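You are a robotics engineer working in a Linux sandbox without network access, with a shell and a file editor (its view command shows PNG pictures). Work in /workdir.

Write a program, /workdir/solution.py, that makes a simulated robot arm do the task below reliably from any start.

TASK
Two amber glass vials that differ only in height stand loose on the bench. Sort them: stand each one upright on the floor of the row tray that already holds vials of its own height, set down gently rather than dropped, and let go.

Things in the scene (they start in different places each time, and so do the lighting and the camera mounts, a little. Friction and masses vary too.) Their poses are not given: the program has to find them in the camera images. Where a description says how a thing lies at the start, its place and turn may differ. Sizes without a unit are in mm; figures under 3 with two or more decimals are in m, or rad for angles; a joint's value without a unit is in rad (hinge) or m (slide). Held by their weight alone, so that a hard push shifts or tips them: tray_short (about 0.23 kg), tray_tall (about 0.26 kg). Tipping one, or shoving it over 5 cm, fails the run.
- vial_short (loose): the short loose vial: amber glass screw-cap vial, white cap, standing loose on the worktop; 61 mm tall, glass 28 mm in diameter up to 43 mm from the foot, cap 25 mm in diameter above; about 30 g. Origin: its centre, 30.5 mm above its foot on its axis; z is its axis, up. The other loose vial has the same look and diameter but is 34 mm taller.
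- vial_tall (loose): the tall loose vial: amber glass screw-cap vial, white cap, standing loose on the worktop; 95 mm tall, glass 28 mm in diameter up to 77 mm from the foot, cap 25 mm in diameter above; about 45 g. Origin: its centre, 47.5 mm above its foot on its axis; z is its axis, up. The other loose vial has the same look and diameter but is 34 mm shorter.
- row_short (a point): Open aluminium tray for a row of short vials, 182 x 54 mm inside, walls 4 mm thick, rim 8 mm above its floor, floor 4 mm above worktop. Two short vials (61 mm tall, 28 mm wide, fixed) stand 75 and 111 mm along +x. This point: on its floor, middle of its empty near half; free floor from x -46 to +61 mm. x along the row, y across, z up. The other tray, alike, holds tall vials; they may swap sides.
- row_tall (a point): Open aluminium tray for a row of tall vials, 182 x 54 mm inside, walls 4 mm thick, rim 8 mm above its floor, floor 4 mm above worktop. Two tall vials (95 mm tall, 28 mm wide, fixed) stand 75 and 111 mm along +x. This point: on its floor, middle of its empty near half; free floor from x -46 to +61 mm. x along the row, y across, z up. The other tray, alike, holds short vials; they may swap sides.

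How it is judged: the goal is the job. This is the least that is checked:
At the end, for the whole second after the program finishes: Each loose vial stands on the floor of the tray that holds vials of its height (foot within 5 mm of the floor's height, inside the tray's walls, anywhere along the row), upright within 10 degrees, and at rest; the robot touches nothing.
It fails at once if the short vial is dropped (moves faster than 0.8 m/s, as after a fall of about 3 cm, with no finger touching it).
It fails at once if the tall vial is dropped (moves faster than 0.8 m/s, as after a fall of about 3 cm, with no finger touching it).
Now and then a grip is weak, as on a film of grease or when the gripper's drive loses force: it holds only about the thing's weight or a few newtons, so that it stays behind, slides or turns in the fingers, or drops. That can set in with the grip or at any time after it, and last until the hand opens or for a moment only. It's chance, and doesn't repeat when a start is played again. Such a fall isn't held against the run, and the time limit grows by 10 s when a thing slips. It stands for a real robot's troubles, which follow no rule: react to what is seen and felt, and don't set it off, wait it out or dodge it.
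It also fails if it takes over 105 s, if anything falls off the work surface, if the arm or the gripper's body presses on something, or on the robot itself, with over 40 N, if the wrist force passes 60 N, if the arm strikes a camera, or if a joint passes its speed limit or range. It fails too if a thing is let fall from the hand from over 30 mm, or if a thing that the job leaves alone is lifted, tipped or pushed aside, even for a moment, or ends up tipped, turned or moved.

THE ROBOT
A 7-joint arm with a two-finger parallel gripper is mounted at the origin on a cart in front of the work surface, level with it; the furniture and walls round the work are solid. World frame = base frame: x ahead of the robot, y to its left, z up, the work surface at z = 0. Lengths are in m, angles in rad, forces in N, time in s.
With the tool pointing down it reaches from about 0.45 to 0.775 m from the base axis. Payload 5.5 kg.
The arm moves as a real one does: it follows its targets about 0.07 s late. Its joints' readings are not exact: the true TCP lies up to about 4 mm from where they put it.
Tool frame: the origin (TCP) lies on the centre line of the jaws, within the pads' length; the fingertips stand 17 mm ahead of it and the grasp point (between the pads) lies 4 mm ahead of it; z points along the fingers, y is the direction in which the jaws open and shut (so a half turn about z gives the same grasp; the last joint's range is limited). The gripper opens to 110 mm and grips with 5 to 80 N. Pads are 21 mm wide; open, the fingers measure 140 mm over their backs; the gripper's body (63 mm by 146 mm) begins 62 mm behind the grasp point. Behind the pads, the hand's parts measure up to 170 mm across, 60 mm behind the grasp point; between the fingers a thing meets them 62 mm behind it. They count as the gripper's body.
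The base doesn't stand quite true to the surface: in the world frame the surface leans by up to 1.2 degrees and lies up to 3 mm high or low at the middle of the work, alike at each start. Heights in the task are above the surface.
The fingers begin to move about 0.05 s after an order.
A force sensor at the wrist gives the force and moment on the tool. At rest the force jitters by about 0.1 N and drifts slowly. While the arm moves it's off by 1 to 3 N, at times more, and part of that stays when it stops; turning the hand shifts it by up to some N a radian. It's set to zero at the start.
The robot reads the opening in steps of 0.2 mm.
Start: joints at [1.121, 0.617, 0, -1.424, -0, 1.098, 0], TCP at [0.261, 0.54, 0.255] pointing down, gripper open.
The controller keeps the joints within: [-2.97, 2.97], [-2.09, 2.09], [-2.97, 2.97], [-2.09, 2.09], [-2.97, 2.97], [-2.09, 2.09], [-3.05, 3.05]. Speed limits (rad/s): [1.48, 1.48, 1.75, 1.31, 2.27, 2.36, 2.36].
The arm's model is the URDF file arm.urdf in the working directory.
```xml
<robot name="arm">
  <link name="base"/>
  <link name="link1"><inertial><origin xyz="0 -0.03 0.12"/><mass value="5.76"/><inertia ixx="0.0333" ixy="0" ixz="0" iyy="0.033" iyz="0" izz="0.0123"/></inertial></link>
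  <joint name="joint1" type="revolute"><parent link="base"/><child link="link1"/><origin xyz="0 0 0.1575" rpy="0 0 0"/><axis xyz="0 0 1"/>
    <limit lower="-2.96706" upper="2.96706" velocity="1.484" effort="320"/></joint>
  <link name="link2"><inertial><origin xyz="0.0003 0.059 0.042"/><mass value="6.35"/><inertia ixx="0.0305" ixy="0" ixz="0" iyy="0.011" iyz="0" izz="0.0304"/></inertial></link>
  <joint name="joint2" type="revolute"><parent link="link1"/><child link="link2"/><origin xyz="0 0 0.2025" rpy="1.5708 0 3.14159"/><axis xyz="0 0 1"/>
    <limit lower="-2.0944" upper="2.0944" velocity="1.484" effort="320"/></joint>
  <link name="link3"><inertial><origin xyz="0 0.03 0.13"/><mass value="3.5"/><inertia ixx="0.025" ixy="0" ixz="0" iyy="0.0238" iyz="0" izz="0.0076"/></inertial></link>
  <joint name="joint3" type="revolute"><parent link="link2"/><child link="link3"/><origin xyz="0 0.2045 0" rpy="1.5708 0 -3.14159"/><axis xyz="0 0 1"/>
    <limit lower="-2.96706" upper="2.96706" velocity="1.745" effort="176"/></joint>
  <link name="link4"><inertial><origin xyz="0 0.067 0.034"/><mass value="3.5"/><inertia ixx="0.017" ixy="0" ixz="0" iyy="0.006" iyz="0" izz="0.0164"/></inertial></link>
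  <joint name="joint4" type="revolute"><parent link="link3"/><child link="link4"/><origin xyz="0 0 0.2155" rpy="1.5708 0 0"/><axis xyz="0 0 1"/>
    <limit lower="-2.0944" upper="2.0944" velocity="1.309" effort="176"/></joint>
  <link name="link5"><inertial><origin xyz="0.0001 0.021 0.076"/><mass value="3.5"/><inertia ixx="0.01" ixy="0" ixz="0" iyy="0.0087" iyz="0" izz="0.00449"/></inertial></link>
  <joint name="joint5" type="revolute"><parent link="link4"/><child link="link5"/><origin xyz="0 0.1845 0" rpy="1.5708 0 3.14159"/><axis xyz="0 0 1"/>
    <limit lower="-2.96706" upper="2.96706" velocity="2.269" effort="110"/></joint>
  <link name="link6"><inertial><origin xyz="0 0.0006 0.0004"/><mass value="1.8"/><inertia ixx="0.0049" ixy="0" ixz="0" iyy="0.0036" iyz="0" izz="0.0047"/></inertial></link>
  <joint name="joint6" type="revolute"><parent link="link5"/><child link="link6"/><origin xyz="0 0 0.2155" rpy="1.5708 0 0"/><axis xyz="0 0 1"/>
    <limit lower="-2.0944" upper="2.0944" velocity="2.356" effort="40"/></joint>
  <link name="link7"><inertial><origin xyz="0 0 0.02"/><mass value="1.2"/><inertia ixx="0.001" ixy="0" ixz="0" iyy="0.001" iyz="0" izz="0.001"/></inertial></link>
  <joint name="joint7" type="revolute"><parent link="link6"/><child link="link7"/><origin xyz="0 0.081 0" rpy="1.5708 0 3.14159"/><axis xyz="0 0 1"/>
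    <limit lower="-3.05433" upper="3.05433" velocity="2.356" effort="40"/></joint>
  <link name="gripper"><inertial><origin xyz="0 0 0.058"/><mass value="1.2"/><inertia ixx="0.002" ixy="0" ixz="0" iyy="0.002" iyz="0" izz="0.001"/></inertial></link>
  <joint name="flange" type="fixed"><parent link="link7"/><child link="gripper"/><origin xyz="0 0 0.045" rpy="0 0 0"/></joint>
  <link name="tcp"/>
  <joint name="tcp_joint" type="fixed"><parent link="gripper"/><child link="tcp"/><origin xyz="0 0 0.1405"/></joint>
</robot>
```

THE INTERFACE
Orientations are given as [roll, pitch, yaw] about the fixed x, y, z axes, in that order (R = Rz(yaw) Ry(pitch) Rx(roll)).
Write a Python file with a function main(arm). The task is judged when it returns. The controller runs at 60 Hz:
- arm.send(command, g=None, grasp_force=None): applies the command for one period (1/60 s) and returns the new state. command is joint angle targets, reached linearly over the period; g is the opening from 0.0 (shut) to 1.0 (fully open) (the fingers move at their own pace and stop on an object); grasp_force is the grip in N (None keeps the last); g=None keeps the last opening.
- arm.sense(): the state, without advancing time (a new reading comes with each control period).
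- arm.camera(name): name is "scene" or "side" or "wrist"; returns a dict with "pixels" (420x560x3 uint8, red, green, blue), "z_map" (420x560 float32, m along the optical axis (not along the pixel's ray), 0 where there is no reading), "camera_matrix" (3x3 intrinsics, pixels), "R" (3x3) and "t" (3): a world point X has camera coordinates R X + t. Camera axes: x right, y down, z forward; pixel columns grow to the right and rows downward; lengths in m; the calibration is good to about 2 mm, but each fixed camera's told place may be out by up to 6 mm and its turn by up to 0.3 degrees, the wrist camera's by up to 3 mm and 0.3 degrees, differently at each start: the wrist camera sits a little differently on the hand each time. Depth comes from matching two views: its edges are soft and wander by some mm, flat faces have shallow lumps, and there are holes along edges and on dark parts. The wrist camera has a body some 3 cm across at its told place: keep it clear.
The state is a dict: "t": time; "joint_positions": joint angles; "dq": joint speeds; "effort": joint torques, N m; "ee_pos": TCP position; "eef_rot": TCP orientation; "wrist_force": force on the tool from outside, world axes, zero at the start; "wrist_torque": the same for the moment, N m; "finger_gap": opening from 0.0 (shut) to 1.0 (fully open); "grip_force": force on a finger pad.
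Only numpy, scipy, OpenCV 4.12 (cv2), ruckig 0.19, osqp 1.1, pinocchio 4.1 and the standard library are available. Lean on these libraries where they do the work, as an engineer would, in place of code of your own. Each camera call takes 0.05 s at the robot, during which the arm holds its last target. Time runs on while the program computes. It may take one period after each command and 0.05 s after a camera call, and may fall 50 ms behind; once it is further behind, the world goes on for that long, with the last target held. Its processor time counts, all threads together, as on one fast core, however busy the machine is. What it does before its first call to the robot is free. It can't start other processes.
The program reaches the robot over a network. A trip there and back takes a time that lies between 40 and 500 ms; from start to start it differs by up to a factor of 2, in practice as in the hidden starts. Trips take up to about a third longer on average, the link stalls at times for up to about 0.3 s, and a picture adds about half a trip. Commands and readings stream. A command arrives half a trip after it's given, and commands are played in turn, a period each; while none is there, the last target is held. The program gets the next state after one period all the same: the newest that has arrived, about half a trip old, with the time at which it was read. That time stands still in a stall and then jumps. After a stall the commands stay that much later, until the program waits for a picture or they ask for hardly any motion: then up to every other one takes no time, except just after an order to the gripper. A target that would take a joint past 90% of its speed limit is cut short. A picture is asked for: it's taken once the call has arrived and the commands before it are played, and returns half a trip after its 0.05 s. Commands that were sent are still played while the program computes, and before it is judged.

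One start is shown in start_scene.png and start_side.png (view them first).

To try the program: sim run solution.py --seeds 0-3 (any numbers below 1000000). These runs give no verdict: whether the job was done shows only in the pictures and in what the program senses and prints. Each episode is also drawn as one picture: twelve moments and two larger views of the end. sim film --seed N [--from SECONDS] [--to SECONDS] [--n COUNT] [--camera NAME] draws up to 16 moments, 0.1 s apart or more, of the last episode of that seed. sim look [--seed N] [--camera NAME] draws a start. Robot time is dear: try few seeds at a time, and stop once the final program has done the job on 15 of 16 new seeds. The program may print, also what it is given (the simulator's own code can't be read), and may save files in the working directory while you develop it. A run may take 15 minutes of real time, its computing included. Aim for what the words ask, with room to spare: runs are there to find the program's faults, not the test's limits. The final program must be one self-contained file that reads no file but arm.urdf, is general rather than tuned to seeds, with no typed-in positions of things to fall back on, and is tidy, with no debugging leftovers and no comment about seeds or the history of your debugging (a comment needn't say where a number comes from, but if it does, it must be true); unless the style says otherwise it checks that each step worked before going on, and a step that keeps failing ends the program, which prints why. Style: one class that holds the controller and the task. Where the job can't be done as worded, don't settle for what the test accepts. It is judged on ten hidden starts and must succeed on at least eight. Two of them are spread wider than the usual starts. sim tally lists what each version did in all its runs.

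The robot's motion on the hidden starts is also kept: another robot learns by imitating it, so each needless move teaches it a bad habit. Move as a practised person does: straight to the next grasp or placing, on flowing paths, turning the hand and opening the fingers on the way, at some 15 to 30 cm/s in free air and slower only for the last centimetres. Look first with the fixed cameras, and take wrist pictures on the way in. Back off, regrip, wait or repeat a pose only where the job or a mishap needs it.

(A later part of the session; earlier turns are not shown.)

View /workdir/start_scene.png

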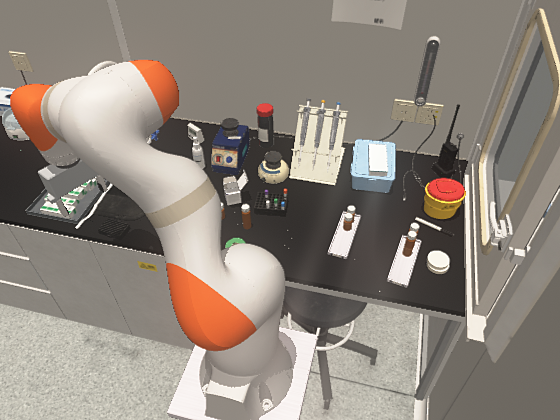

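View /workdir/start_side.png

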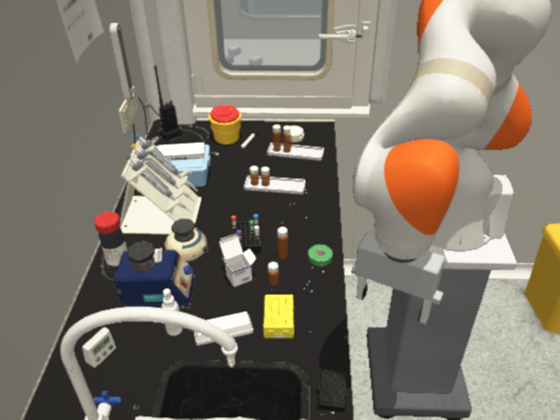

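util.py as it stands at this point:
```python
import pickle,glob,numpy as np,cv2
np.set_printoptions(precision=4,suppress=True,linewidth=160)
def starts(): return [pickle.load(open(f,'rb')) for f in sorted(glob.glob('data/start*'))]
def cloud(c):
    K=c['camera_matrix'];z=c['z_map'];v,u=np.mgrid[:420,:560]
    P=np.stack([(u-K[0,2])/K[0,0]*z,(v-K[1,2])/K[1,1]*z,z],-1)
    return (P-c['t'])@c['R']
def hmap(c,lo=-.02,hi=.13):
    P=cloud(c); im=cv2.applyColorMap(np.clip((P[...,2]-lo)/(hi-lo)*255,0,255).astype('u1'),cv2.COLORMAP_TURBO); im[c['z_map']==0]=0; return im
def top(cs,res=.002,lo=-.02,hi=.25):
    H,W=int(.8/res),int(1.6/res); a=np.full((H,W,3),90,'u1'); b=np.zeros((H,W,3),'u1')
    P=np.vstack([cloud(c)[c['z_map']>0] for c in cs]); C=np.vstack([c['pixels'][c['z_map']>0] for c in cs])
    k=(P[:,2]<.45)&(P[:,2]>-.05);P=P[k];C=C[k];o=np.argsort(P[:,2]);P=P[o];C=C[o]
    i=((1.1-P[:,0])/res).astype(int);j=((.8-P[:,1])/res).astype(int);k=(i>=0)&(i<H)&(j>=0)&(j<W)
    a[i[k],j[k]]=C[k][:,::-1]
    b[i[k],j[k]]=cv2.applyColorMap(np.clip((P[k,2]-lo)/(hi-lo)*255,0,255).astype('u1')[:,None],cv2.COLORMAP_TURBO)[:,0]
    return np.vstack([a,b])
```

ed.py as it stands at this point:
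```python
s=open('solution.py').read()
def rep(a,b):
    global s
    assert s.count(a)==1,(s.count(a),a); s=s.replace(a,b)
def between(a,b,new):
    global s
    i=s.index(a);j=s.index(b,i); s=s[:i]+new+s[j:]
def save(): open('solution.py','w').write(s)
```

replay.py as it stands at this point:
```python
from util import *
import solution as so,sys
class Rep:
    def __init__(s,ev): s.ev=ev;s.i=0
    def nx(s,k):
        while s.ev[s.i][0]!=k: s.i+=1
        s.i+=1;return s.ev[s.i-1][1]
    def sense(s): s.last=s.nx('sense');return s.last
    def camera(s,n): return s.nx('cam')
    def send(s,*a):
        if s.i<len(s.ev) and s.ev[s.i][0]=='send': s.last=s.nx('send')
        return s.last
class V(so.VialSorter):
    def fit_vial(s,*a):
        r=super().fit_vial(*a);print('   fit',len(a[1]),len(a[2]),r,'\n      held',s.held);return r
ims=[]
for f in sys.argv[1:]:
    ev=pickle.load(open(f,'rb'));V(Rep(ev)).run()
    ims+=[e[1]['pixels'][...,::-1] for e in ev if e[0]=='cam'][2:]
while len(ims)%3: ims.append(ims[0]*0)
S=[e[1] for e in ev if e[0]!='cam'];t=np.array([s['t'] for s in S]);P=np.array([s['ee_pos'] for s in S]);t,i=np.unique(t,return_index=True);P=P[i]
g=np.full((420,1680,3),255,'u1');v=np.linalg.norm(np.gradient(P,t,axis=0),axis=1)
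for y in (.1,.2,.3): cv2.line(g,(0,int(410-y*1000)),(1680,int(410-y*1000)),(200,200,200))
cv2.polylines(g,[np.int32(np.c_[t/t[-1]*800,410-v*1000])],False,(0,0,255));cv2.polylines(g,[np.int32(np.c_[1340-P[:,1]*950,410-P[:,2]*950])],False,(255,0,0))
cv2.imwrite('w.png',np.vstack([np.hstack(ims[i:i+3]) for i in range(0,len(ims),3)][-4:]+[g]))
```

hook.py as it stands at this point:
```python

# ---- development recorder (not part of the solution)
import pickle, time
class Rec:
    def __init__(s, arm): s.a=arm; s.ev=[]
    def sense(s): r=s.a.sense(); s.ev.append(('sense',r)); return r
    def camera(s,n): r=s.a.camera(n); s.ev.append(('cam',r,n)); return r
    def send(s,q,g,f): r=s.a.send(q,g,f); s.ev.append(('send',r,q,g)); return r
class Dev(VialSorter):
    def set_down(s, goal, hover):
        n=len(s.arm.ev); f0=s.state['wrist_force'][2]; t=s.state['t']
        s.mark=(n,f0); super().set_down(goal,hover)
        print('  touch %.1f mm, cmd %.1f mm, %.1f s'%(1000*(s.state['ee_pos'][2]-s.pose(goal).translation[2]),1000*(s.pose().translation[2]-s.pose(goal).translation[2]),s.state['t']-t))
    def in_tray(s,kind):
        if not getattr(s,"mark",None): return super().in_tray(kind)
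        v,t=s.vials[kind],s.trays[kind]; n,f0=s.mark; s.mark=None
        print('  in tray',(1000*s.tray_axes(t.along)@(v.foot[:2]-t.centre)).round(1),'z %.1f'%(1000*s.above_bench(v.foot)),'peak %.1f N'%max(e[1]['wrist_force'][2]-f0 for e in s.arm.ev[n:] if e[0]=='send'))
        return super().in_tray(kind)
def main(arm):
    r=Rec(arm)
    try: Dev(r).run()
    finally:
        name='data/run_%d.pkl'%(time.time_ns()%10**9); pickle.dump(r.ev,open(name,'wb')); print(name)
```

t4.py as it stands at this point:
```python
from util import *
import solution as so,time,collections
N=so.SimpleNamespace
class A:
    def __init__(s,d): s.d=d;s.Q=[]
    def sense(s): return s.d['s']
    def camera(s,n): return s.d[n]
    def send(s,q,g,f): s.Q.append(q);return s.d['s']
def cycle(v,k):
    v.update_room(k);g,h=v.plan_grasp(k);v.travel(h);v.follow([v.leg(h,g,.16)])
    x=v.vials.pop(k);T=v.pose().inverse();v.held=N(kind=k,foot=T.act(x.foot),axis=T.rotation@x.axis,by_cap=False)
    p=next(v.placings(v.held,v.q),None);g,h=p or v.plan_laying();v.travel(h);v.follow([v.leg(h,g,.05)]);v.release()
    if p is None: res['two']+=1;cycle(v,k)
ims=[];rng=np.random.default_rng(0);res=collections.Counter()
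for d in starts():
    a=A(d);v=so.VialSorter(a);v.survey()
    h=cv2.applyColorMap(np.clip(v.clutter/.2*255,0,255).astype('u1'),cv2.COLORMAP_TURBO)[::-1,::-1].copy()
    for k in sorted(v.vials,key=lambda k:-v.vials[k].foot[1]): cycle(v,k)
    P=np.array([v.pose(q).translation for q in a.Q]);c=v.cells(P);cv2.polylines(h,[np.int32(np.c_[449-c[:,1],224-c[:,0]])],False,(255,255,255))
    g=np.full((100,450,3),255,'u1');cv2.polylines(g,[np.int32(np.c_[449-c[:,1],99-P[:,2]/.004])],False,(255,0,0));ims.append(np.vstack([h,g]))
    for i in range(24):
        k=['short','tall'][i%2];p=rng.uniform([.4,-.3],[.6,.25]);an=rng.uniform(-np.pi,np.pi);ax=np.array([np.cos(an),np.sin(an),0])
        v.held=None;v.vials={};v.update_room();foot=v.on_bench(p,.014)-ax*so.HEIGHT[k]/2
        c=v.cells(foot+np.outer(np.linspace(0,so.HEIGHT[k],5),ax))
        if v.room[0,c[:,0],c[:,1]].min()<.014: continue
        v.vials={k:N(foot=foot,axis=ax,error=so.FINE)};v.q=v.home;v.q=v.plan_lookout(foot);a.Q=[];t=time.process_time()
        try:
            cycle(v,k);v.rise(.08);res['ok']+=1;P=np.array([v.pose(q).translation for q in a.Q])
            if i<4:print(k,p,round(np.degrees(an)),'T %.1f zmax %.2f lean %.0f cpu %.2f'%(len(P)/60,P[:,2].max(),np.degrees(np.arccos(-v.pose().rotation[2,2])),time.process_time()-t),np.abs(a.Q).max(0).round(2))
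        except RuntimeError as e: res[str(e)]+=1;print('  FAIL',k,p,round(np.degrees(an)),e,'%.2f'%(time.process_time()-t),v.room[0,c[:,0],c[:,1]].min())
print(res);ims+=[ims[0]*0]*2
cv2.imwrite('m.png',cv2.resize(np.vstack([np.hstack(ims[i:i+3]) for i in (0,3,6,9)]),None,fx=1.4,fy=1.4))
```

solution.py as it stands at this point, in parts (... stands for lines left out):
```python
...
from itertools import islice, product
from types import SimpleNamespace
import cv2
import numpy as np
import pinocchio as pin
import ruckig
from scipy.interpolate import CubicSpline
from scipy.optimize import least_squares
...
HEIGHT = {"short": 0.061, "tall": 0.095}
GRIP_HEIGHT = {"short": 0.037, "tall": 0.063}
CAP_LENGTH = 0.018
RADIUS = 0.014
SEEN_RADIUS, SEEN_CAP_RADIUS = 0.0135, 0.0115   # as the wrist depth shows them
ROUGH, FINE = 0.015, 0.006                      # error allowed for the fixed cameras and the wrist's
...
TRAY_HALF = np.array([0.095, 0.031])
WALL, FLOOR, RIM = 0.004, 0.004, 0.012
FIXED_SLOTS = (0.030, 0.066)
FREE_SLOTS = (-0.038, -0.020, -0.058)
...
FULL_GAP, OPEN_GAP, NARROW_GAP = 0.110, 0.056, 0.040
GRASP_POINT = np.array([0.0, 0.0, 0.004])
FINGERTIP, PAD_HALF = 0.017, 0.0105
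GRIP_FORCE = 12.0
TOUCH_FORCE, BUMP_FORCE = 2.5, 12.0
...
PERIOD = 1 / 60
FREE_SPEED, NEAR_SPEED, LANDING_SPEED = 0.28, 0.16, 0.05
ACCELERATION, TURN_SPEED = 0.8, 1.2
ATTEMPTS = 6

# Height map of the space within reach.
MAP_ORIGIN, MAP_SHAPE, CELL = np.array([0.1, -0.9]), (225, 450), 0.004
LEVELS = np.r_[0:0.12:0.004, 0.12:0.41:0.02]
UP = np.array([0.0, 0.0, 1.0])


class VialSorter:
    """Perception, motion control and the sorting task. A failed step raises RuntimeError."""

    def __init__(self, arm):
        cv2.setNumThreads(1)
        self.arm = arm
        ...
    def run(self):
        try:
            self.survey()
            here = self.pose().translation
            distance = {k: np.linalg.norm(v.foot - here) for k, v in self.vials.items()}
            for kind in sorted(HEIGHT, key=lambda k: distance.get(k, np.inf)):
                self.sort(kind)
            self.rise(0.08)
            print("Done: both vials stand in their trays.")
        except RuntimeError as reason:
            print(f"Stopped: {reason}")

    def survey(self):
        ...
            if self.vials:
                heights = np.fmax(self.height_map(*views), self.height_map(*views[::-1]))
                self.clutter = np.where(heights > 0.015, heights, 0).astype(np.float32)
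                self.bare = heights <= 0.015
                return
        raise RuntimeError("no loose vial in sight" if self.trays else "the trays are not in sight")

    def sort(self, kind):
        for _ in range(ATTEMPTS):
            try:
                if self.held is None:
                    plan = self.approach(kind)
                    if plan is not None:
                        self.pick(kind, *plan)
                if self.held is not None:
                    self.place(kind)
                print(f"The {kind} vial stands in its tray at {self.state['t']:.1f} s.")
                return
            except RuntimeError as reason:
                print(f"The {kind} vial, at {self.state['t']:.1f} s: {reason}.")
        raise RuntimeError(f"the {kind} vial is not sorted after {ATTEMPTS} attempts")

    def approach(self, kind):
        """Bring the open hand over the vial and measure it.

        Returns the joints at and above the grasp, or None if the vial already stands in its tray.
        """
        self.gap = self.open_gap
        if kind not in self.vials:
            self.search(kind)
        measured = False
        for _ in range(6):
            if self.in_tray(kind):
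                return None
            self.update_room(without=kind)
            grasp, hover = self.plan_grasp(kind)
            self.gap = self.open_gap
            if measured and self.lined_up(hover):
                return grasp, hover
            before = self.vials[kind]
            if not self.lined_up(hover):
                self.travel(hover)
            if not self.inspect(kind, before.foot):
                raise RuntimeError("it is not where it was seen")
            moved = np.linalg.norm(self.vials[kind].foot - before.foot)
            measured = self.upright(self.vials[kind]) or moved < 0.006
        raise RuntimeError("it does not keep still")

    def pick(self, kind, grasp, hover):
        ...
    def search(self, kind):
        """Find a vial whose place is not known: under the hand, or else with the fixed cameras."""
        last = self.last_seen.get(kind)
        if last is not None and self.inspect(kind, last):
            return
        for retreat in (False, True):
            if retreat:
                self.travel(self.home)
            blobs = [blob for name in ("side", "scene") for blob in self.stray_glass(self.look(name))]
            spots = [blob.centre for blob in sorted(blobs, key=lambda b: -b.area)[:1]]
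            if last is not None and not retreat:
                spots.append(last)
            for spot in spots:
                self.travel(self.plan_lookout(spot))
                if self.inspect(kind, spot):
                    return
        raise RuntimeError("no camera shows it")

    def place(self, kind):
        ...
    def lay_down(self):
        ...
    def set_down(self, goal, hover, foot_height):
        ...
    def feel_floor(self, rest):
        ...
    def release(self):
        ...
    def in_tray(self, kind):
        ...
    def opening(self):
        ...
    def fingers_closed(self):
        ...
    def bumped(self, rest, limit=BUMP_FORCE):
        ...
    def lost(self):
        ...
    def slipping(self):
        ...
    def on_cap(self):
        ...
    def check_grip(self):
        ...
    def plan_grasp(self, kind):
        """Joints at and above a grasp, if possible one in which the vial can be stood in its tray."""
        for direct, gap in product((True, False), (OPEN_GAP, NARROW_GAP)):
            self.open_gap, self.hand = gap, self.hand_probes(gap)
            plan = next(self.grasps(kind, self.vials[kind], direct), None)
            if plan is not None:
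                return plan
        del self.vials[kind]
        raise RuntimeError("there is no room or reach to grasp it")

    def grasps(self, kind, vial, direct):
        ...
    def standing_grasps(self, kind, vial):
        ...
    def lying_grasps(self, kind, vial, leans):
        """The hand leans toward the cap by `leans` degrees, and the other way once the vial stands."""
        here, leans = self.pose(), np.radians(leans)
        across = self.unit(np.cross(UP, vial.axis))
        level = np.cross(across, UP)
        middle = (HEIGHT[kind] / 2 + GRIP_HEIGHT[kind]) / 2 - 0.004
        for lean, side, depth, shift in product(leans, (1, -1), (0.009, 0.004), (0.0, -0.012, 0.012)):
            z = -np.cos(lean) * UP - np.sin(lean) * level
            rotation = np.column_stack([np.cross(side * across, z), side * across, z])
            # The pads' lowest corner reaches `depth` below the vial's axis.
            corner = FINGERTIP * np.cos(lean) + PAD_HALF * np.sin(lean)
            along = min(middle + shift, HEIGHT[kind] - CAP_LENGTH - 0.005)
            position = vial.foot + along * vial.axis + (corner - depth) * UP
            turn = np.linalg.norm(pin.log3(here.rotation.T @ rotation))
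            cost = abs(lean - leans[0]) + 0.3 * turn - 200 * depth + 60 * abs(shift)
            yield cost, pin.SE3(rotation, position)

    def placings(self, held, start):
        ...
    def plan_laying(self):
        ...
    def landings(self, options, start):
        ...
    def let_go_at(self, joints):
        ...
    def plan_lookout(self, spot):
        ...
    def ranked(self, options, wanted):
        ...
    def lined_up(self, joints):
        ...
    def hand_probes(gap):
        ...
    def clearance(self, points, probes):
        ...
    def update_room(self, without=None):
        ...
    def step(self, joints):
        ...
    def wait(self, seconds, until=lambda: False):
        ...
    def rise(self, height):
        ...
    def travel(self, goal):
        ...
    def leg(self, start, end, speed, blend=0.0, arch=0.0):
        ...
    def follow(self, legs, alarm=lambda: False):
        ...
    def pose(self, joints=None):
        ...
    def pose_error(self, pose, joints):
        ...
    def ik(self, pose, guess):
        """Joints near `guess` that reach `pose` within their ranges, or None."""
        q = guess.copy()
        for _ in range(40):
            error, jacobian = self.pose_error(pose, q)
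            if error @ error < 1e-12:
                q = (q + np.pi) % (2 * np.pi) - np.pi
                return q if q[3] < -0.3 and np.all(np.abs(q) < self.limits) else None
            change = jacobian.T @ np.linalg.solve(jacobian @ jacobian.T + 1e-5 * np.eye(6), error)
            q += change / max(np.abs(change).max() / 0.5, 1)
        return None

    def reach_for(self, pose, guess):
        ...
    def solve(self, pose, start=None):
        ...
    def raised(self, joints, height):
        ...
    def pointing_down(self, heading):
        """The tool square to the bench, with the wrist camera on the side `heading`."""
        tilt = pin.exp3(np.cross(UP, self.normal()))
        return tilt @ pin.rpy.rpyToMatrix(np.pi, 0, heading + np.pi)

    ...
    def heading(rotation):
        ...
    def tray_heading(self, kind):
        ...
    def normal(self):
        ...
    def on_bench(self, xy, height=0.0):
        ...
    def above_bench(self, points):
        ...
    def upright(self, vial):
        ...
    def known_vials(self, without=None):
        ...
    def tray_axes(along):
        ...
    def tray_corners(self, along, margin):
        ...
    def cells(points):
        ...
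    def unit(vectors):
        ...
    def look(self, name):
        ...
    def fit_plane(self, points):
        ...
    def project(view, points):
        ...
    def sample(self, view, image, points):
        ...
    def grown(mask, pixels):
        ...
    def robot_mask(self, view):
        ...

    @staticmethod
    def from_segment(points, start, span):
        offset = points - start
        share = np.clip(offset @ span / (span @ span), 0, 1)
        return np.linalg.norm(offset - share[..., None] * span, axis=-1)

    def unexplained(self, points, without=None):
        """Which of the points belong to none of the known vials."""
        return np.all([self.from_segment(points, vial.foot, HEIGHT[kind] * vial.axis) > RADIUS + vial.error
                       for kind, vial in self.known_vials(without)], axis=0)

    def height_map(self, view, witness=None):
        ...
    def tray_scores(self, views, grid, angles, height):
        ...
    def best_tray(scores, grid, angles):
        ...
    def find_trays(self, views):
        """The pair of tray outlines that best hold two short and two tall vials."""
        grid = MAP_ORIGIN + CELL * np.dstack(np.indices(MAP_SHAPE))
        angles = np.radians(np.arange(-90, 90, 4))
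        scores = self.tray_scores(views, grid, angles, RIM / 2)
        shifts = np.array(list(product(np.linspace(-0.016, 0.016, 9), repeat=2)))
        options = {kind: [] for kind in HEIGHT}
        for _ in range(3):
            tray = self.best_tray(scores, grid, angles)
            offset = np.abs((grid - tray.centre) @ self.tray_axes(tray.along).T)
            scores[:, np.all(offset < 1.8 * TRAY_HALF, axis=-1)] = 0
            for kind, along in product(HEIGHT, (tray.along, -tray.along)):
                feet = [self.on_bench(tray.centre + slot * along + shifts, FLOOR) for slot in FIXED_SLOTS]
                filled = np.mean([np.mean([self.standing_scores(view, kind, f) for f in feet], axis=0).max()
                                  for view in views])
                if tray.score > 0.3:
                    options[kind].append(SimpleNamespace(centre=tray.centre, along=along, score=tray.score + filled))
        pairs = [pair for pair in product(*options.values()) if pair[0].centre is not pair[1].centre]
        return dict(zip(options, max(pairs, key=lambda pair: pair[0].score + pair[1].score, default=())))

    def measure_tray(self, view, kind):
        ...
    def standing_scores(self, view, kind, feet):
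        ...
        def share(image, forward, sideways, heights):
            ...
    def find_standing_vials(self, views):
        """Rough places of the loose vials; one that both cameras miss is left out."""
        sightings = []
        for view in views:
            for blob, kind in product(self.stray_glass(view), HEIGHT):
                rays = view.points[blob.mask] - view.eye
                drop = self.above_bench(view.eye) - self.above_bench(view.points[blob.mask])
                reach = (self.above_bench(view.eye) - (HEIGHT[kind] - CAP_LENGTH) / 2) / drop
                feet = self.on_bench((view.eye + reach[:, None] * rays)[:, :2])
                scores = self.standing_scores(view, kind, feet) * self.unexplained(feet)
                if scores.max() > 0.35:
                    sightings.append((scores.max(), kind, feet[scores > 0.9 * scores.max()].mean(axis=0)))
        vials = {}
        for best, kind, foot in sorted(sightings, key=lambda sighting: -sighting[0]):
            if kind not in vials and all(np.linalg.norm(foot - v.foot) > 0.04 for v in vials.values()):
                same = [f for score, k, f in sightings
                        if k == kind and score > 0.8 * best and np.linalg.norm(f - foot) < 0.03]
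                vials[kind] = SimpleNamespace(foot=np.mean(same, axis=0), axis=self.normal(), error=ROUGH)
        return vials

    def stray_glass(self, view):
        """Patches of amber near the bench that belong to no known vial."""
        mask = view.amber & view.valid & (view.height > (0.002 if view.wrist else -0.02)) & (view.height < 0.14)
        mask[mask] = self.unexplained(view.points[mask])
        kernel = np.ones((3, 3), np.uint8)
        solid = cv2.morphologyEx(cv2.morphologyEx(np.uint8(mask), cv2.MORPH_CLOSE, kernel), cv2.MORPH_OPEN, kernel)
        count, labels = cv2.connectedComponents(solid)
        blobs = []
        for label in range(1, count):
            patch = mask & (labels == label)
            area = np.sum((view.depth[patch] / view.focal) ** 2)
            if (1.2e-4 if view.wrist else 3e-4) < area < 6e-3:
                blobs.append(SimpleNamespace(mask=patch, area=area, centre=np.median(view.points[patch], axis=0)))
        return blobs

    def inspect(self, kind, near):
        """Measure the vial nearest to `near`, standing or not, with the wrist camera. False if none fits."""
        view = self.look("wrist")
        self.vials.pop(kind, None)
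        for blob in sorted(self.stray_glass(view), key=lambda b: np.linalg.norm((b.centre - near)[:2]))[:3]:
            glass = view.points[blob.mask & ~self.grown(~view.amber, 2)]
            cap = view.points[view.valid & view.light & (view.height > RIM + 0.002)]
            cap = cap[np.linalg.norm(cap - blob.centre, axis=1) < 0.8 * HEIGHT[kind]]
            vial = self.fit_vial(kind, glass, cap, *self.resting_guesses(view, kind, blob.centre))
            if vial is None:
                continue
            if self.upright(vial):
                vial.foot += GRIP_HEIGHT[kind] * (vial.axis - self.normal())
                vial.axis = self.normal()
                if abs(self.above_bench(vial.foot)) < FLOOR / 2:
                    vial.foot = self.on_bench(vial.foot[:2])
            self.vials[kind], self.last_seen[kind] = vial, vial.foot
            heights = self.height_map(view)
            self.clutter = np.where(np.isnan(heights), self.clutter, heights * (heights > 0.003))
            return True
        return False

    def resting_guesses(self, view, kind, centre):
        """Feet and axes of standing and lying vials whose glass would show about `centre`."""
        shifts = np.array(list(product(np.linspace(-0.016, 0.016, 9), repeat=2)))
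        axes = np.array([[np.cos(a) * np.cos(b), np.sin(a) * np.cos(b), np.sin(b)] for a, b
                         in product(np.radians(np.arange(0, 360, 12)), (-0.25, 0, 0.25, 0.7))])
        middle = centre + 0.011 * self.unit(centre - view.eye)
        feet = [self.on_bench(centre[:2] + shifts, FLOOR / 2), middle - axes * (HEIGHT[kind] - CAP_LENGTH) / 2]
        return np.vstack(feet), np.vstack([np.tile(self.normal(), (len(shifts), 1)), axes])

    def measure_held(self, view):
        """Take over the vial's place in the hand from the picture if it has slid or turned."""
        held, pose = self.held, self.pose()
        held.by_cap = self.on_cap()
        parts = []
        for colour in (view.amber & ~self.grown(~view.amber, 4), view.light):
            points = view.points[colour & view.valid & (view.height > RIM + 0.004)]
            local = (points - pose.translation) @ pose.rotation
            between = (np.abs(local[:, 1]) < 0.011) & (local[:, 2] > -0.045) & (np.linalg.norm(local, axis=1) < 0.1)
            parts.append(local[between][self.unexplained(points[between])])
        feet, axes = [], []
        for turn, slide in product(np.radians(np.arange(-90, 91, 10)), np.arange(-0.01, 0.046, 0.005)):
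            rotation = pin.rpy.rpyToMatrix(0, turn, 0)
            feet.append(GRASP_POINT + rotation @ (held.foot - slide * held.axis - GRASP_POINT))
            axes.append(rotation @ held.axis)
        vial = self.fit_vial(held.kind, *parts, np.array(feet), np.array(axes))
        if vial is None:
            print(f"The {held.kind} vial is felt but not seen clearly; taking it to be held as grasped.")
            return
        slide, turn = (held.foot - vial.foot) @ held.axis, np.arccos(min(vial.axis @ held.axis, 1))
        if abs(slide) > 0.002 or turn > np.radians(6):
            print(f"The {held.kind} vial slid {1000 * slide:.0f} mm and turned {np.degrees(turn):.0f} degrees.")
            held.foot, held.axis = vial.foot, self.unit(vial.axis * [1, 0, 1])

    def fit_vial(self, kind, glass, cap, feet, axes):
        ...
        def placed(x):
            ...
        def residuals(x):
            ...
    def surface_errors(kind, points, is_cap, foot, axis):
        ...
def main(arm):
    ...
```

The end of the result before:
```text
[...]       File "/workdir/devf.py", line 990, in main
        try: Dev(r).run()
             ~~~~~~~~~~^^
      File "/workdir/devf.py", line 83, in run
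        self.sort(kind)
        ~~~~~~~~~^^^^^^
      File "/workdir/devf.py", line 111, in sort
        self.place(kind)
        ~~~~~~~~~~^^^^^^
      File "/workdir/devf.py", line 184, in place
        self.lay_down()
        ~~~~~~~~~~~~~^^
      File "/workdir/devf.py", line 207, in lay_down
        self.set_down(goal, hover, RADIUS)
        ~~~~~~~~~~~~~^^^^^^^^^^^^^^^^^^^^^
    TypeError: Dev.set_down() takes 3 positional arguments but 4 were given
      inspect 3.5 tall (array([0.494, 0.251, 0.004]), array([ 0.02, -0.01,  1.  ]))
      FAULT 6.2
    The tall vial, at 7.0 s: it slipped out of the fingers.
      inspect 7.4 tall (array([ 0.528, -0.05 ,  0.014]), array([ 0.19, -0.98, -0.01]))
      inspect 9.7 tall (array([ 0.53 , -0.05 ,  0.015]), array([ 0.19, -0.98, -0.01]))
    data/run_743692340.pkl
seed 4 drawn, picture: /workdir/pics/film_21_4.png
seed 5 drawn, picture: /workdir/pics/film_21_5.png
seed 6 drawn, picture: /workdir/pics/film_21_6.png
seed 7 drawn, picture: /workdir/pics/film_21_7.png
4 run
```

```bash
cd /workdir; sed -i 's/rpyToMatrix(np.pi, 0, heading + np.pi)/rpyToMatrix(np.pi, 0, float(heading) + np.pi)/' solution.py
sed -i 's/def set_down(s, goal, hover)/def set_down(s, goal, *a)/; s/super().set_down(goal,hover)/super().set_down(goal,*a)/' hook.py; wc -l solution.py; grep -o "def [a-z_]*" solution.py | sort | uniq -d
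python3 -c "
from util import *
r=[]
for f in ('365570762','465999526','743692340'):
    ev=pickle.load(open(f'data/run_{f}.pkl','rb'));c=[e[1]['pixels'][...,::-1] for e in ev if e[0]=='cam'];r.append(np.hstack(c[-3:]))
cv2.imwrite('w.png',np.vstack(r))"
```

View /workdir/w.png

```text
969 solution.py
```

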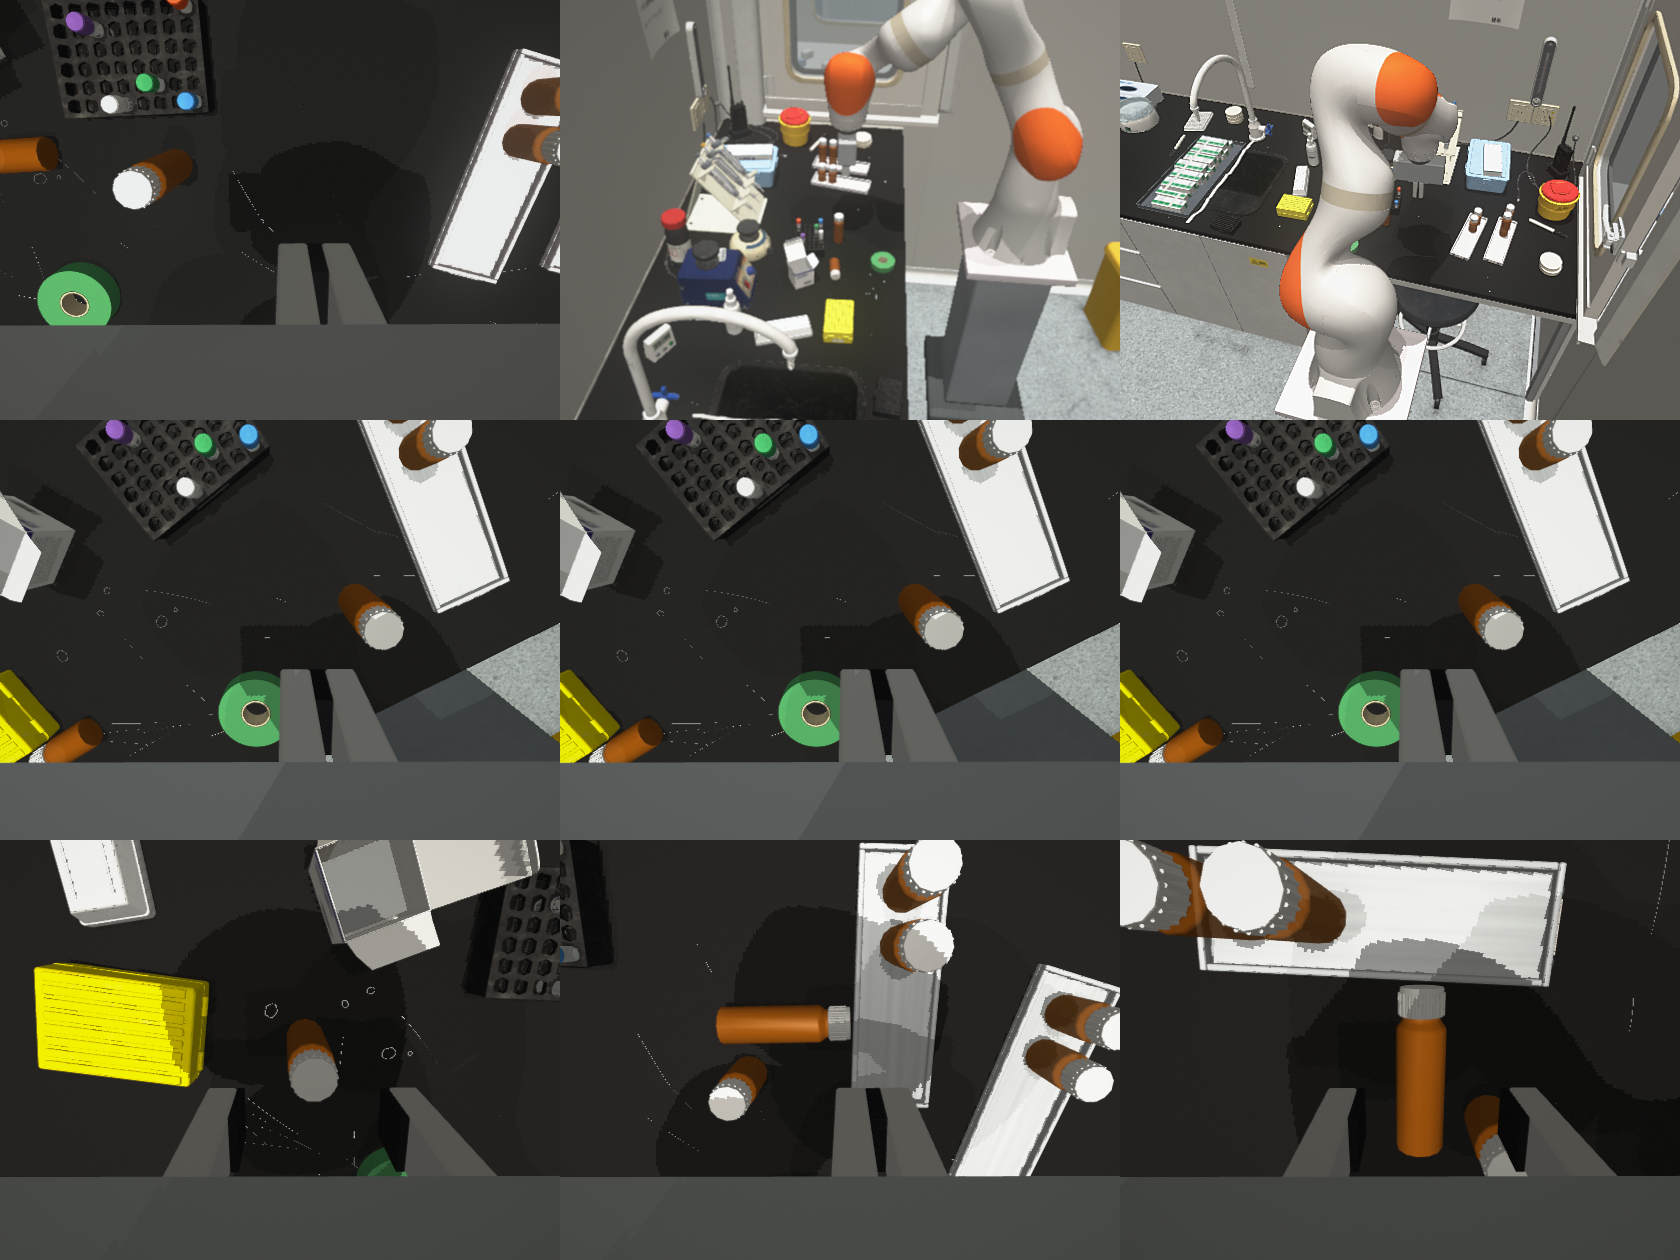

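```bash
cd /workdir; cat > e4.py <<'E'
from ed import *
rep('''            for kind in sorted(HEIGHT, key=lambda k: distance.get(k, np.inf)):
                self.sort(kind)
            self.rise(0.08)
''','''            first, second = sorted(HEIGHT, key=lambda k: distance.get(k, np.inf))
            self.sort(first)
            mishaps = self.sort(second)
            self.rise(0.08)
            if mishaps:
                self.recheck(first)
''')
rep('''    def sort(self, kind):
        for _ in range(ATTEMPTS):''','''    def sort(self, kind):
        """Get the vial into its tray. Returns how many attempts failed before that."""
        for attempt in range(ATTEMPTS):''')
rep('''s.")
                return
''','''s.")
                return attempt
''')
rep('''    def approach(self, kind):''','''    def recheck(self, kind):
        """Sort a placed vial again if a mishap with the other one has knocked it over."""
        foot = self.vials[kind].foot
        feet = self.on_bench(foot[:2] + SHIFTS, FLOOR)
        if not any(self.standing_scores(self.look(name), kind, feet).max() > 0.5 for name in ("side", "scene")):
            self.travel(self.plan_lookout(foot))
            if not (self.inspect(kind, foot) and self.in_tray(kind)):
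                self.sort(kind)
                self.rise(0.08)

    def approach(self, kind):''')
import ed
ed.s=ed.s.replace("        shifts = np.array(list(product(np.linspace(-0.016, 0.016, 9), repeat=2)))\n","").replace("+ shifts,","+ SHIFTS,").replace("len(shifts)","len(SHIFTS)")
rep("UP = np.array([0.0, 0.0, 1.0])","\nUP = np.array([0.0, 0.0, 1.0])\nSHIFTS = np.array(list(product(np.linspace(-0.016, 0.016, 9), repeat=2)))   # tried about a rough place")
rep('''        last = self.last_seen.get(kind)
''','''        last = self.last_seen.get(kind)
        self.wait(0.2)      # the fingers open out of the camera's way
''')
rep("key=lambda b: -b.area)[:1]]","key=lambda b: -b.area)[:2]]")
rep('''            grasp, hover = self.plan_grasp(kind)
            self.gap = self.open_gap
            if measured and self.lined_up(hover):
                return grasp, hover
            before = self.vials[kind]
''','''            before = self.vials[kind]
            grasp, hover = self.plan_grasp(kind) or (None, self.plan_lookout(before.foot))
            self.gap = self.open_gap
            if measured and self.lined_up(hover):
                if grasp is None:
                    raise RuntimeError("there is no room or reach to grasp it")
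                return grasp, hover
''')
rep('''        del self.vials[kind]
        raise RuntimeError("there is no room or reach to grasp it")
''','''        return None
''')
rep('''"""Joints at and above a grasp, if possible one in which the vial can be stood in its tray."""''','''"""Joints at and above a grasp, by preference one that can stand the vial in its tray; or None."""''')
rep('''        for lean, side, depth, shift in product(leans, (1, -1), (0.009, 0.004), (0.0, -0.012, 0.012)):''','''        places = np.r_[middle, 0.008:HEIGHT[kind] - CAP_LENGTH - 0.004:0.01]
        for lean, side, depth, along in product(leans, (1, -1), (0.009, 0.004), places):''')
rep("along = min(middle + shift, HEIGHT[kind] - CAP_LENGTH - 0.005)\n            ","")
rep("60 * abs(shift)","60 * abs(along - middle)")
rep('''            if vial is None:
                continue
''','''            if vial is None or not self.right_length(view, vial, glass):
                continue
''')
rep('''    def resting_guesses(''','''    def right_length(self, view, vial, glass):
        """Whether the glass ends at the fitted foot, which it would not for the other kind of vial."""
        inside = vial.foot + 0.012 * vial.axis
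        seen_through = self.sample(view, view.depth, inside[None, None]) - (inside - view.eye) @ view.matrix[2]
        beyond = np.mean((glass - vial.foot) @ vial.axis < -0.01)
        return self.above_bench(vial.foot) > -0.005 and seen_through.item() < 0.004 and beyond < 0.12

    def resting_guesses(''')
rep('''    def unexplained(self, points, without=None):''','''    def unexplained(self, view, points):''')
rep('''        return np.all([self.from_segment(points, vial.foot, HEIGHT[kind] * vial.axis) > RADIUS + vial.error
                       for kind, vial in self.known_vials(without)], axis=0)''','''        radius = RADIUS if view.wrist else RADIUS + 0.01
        return np.all([self.from_segment(points, vial.foot, HEIGHT[kind] * vial.axis) > radius + vial.error
                       for kind, vial in self.known_vials()], axis=0)''')
ed.s=ed.s.replace("self.unexplained(","self.unexplained(view, ")
save()
E
python3 e4.py; export OMP_NUM_THREADS=1 OPENBLAS_NUM_THREADS=1
sed -i 's/g,h=v.plan_grasp(k);v.travel/pl=v.plan_grasp(k)\n    if pl is None: raise RuntimeError("none")\n    g,h=pl;v.travel/' t4.py; python3 t4.py | tail -1
python3 replay.py data/run_297754664.pkl | grep -v "fit\|held"
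cat solution.py hook.py fault.py > devf.py; sim run devf.py --seeds 4-7
```

```text
Counter({'ok': 106, 'two': 24, 'the way is blocked': 2, 'none': 2})
The tall vial slid -22 mm and turned 1 degrees.
The tall vial, at 10.2 s: it met something above the floor.
The tall vial slid 21 mm and turned 1 degrees.
The tall vial, at 20.3 s: it does not stand in the tray after the release.
seed 4: ran (34.53 s, 1.13 s of it while the program computed)
  peaks (forces smoothed over 0.04 s; joint_speed as a share of its limit): {'wrist_N': 12.56, 'joint_speed': 0.6}
  printed:
      inspect 4.0 short (array([0.531, 0.189, 0.002]), array([ 0.02, -0.01,  1.  ]))
      FAULT 6.35
    The short vial, at 7.2 s: it slipped out of the fingers.
      inspect 8.0 short None
      inspect 11.1 short (array([0.515, 0.184, 0.016]), array([-0.2 ,  0.98,  0.03]))
      inspect 14.2 short (array([0.517, 0.184, 0.017]), array([-0.2 ,  0.98,  0.02]))
    The short vial is felt but not seen clearly; taking it to be held as grasped.
      touch 0.3 mm, cmd -0.2 mm, 1.2 s
      inspect 21.0 short None
      inspect 22.4 short (array([ 0.488, -0.211,  0.002]), array([ 0.01, -0.01,  1.  ]))
      in tray [-38.   -0.1] z 3.7 peak 13.1 N
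    The short vial stands in its tray at 22.4 s.
      inspect 25.5 tall (array([0.514, 0.066, 0.001]), array([ 0.02, -0.01,  1.  ]))
      touch -0.2 mm, cmd -0.3 mm, 1.2 s
      inspect 32.1 tall (array([ 0.498, -0.305,  0.   ]), array([ 0.02, -0.02,  1.  ]))
      in tray [-38.5   0.7] z 3.9 peak 4.8 N
    The tall vial stands in its tray at 32.1 s.
    Done: both vials stand in their trays.
    data/run_222916865.pkl
seed 5: ran (43.82 s, 1.07 s of it while the program computed)
  peaks (forces smoothed over 0.04 s; joint_speed as a share of its limit): {'wrist_N': 7.69, 'joint_speed': 0.44}
  printed:
      inspect 3.3 tall (array([0.389, 0.271, 0.007]), array([ 0.02, -0.01,  1.  ]))
      touch -0.1 mm, cmd -0.2 mm, 1.1 s
      inspect 9.4 tall (array([ 0.446, -0.167,  0.004]), array([ 0.02, -0.01,  1.  ]))
      in tray [-38.4  -0.2] z 3.5 peak 9.8 N
    The tall vial stands in its tray at 9.4 s.
      inspect 11.5 short (array([ 0.6  , -0.048, -0.   ]), array([ 0.02, -0.01,  1.  ]))
      FAULT 14.4667
    The short vial, at 15.3 s: it slipped out of the fingers.
      inspect 15.9 short (array([ 0.466, -0.238,  0.013]), array([ 0.01, -1.  ,  0.  ]))
      inspect 18.3 short (array([ 0.463, -0.239,  0.014]), array([ 0.01, -1.  , -0.03]))
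      touch -0.3 mm, cmd -0.7 mm, 1.6 s
      inspect 41.1 short (array([ 0.476, -0.372,  0.002]), array([ 0.02, -0.02,  1.  ]))
      in tray [-37.1  -1. ] z 3.7 peak 5.4 N
    The short vial stands in its tray at 41.1 s.
    Done: both vials stand in their trays.
    data/run_828161440.pkl
seed 6: ran (37.21 s, 1.24 s of it while the program computed)
  peaks (forces smoothed over 0.04 s; joint_speed as a share of its limit): {'wrist_N': 14.36, 'joint_speed': 0.59}
  printed:
      inspect 3.6 short (array([0.431, 0.266, 0.008]), array([ 0.02, -0.01,  1.  ]))
      FAULT 5.4333
    The short vial, at 6.3 s: it slipped out of the fingers.
      inspect 7.1 short (array([0.436, 0.294, 0.023]), array([-0.1 ,  0.99,  0.02]))
      inspect 9.4 short (array([0.439, 0.295, 0.023]), array([-0.11,  0.99,  0.02]))
      touch 0.4 mm, cmd -0.2 mm, 1.1 s
    The short vial, at 13.7 s: it needs another grasp to be stood up.
      in tray [-105.7  486.3] z 13.8 peak 11.5 N
      inspect 16.5 short (array([0.392, 0.439, 0.024]), array([-0.1 ,  0.99,  0.03]))
      touch 0.2 mm, cmd -0.2 mm, 1.4 s
      inspect 24.0 short (array([ 0.436, -0.067,  0.005]), array([ 0.01, -0.02,  1.  ]))
      in tray [-38.7  -0.8] z 0.0 peak 10.6 N
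      inspect 25.4 short (array([ 0.436, -0.067,  0.008]), array([ 0.01, -0.02,  1.  ]))
    The short vial stands in its tray at 25.4 s.
      inspect 28.0 tall (array([0.425, 0.03 , 0.005]), array([ 0.02, -0.01,  1.  ]))
      touch -0.5 mm, cmd -0.8 mm, 1.6 s
      inspect 34.8 tall (array([ 0.446, -0.311,  0.005]), array([ 0.02, -0.02,  1.  ]))
      in tray [-37.8  -0.8] z 4.6 peak 6.0 N
    The tall vial stands in its tray at 34.8 s.
    Done: both vials stand in their trays.
    data/run_788880391.pkl
seed 7: ran (30.4 s, 1.13 s of it while the program computed)
  peaks (forces smoothed over 0.04 s; joint_speed as a share of its limit): {'wrist_N': 4.09, 'joint_speed': 0.6}
  printed:
      inspect 3.4 tall (array([0.494, 0.251, 0.004]), array([ 0.02, -0.01,  1.  ]))
      FAULT 6.15
    The tall vial, at 6.9 s: it slipped out of the fingers.
      inspect 7.6 tall (array([ 0.527, -0.038,  0.014]), array([ 0.25, -0.97, -0.01]))
      inspect 9.8 tall None
    The tall vial, at 9.8 s: it is not where it was seen.
      inspect 10.5 tall None
      inspect 13.4 tall (array([ 0.529, -0.038,  0.014]), array([ 0.25, -0.97, -0.01]))
      inspect 15.4 tall (array([ 0.529, -0.037,  0.016]), array([ 0.26, -0.97, -0.02]))
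    The tall vial, at 25.0 s: the wrist camera does not show the tray.
    The tall vial, at 26.3 s: the wrist camera does not show the tray.
    The tall vial, at 27.6 s: the wrist camera does not show the tray.
    The tall vial, at 28.9 s: the wrist camera does not show the tray.
    Stopped: the tall vial is not sorted after 6 attempts
    data/run_411135564.pkl
seed 4 drawn, picture: /workdir/pics/film_25_4.png
seed 5 drawn, picture: /workdir/pics/film_25_5.png
seed 6 drawn, picture: /workdir/pics/film_25_6.png
seed 7 drawn, picture: /workdir/pics/film_25_7.png
4 run
Traceback (most recent call last):
  File "/workdir/replay.py", line 18, in <module>
    ev=pickle.load(open(f,'rb'));V(Rep(ev)).run()
                                 ~~~~~~~~~~~~~~^^
  File "/workdir/solution.py", line 85, in run
    self.sort(first)
    ~~~~~~~~~^^^^^^^
  File "/workdir/solution.py", line 113, in sort
    plan = self.approach(kind)
  File "/workdir/solution.py", line 141, in approach
    self.search(kind)
    ~~~~~~~~~~~^^^^^^
  File "/workdir/solution.py", line 183, in search
    if last is not None and self.inspect(kind, last):
                            ~~~~~~~~~~~~^^^^^^^^^^^^
  File "/workdir/solution.py", line 893, in inspect
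    view = self.look("wrist")
  File "/workdir/solution.py", line 670, in look
    shot = self.arm.camera(name)
  File "/workdir/replay.py", line 9, in camera
    def camera(s,n): return s.nx('cam')
                            ~~~~^^^^^^^
  File "/workdir/replay.py", line 6, in nx
    while s.ev[s.i][0]!=k: s.i+=1
          ~~~~^^^^^
IndexError: list index out of range
```

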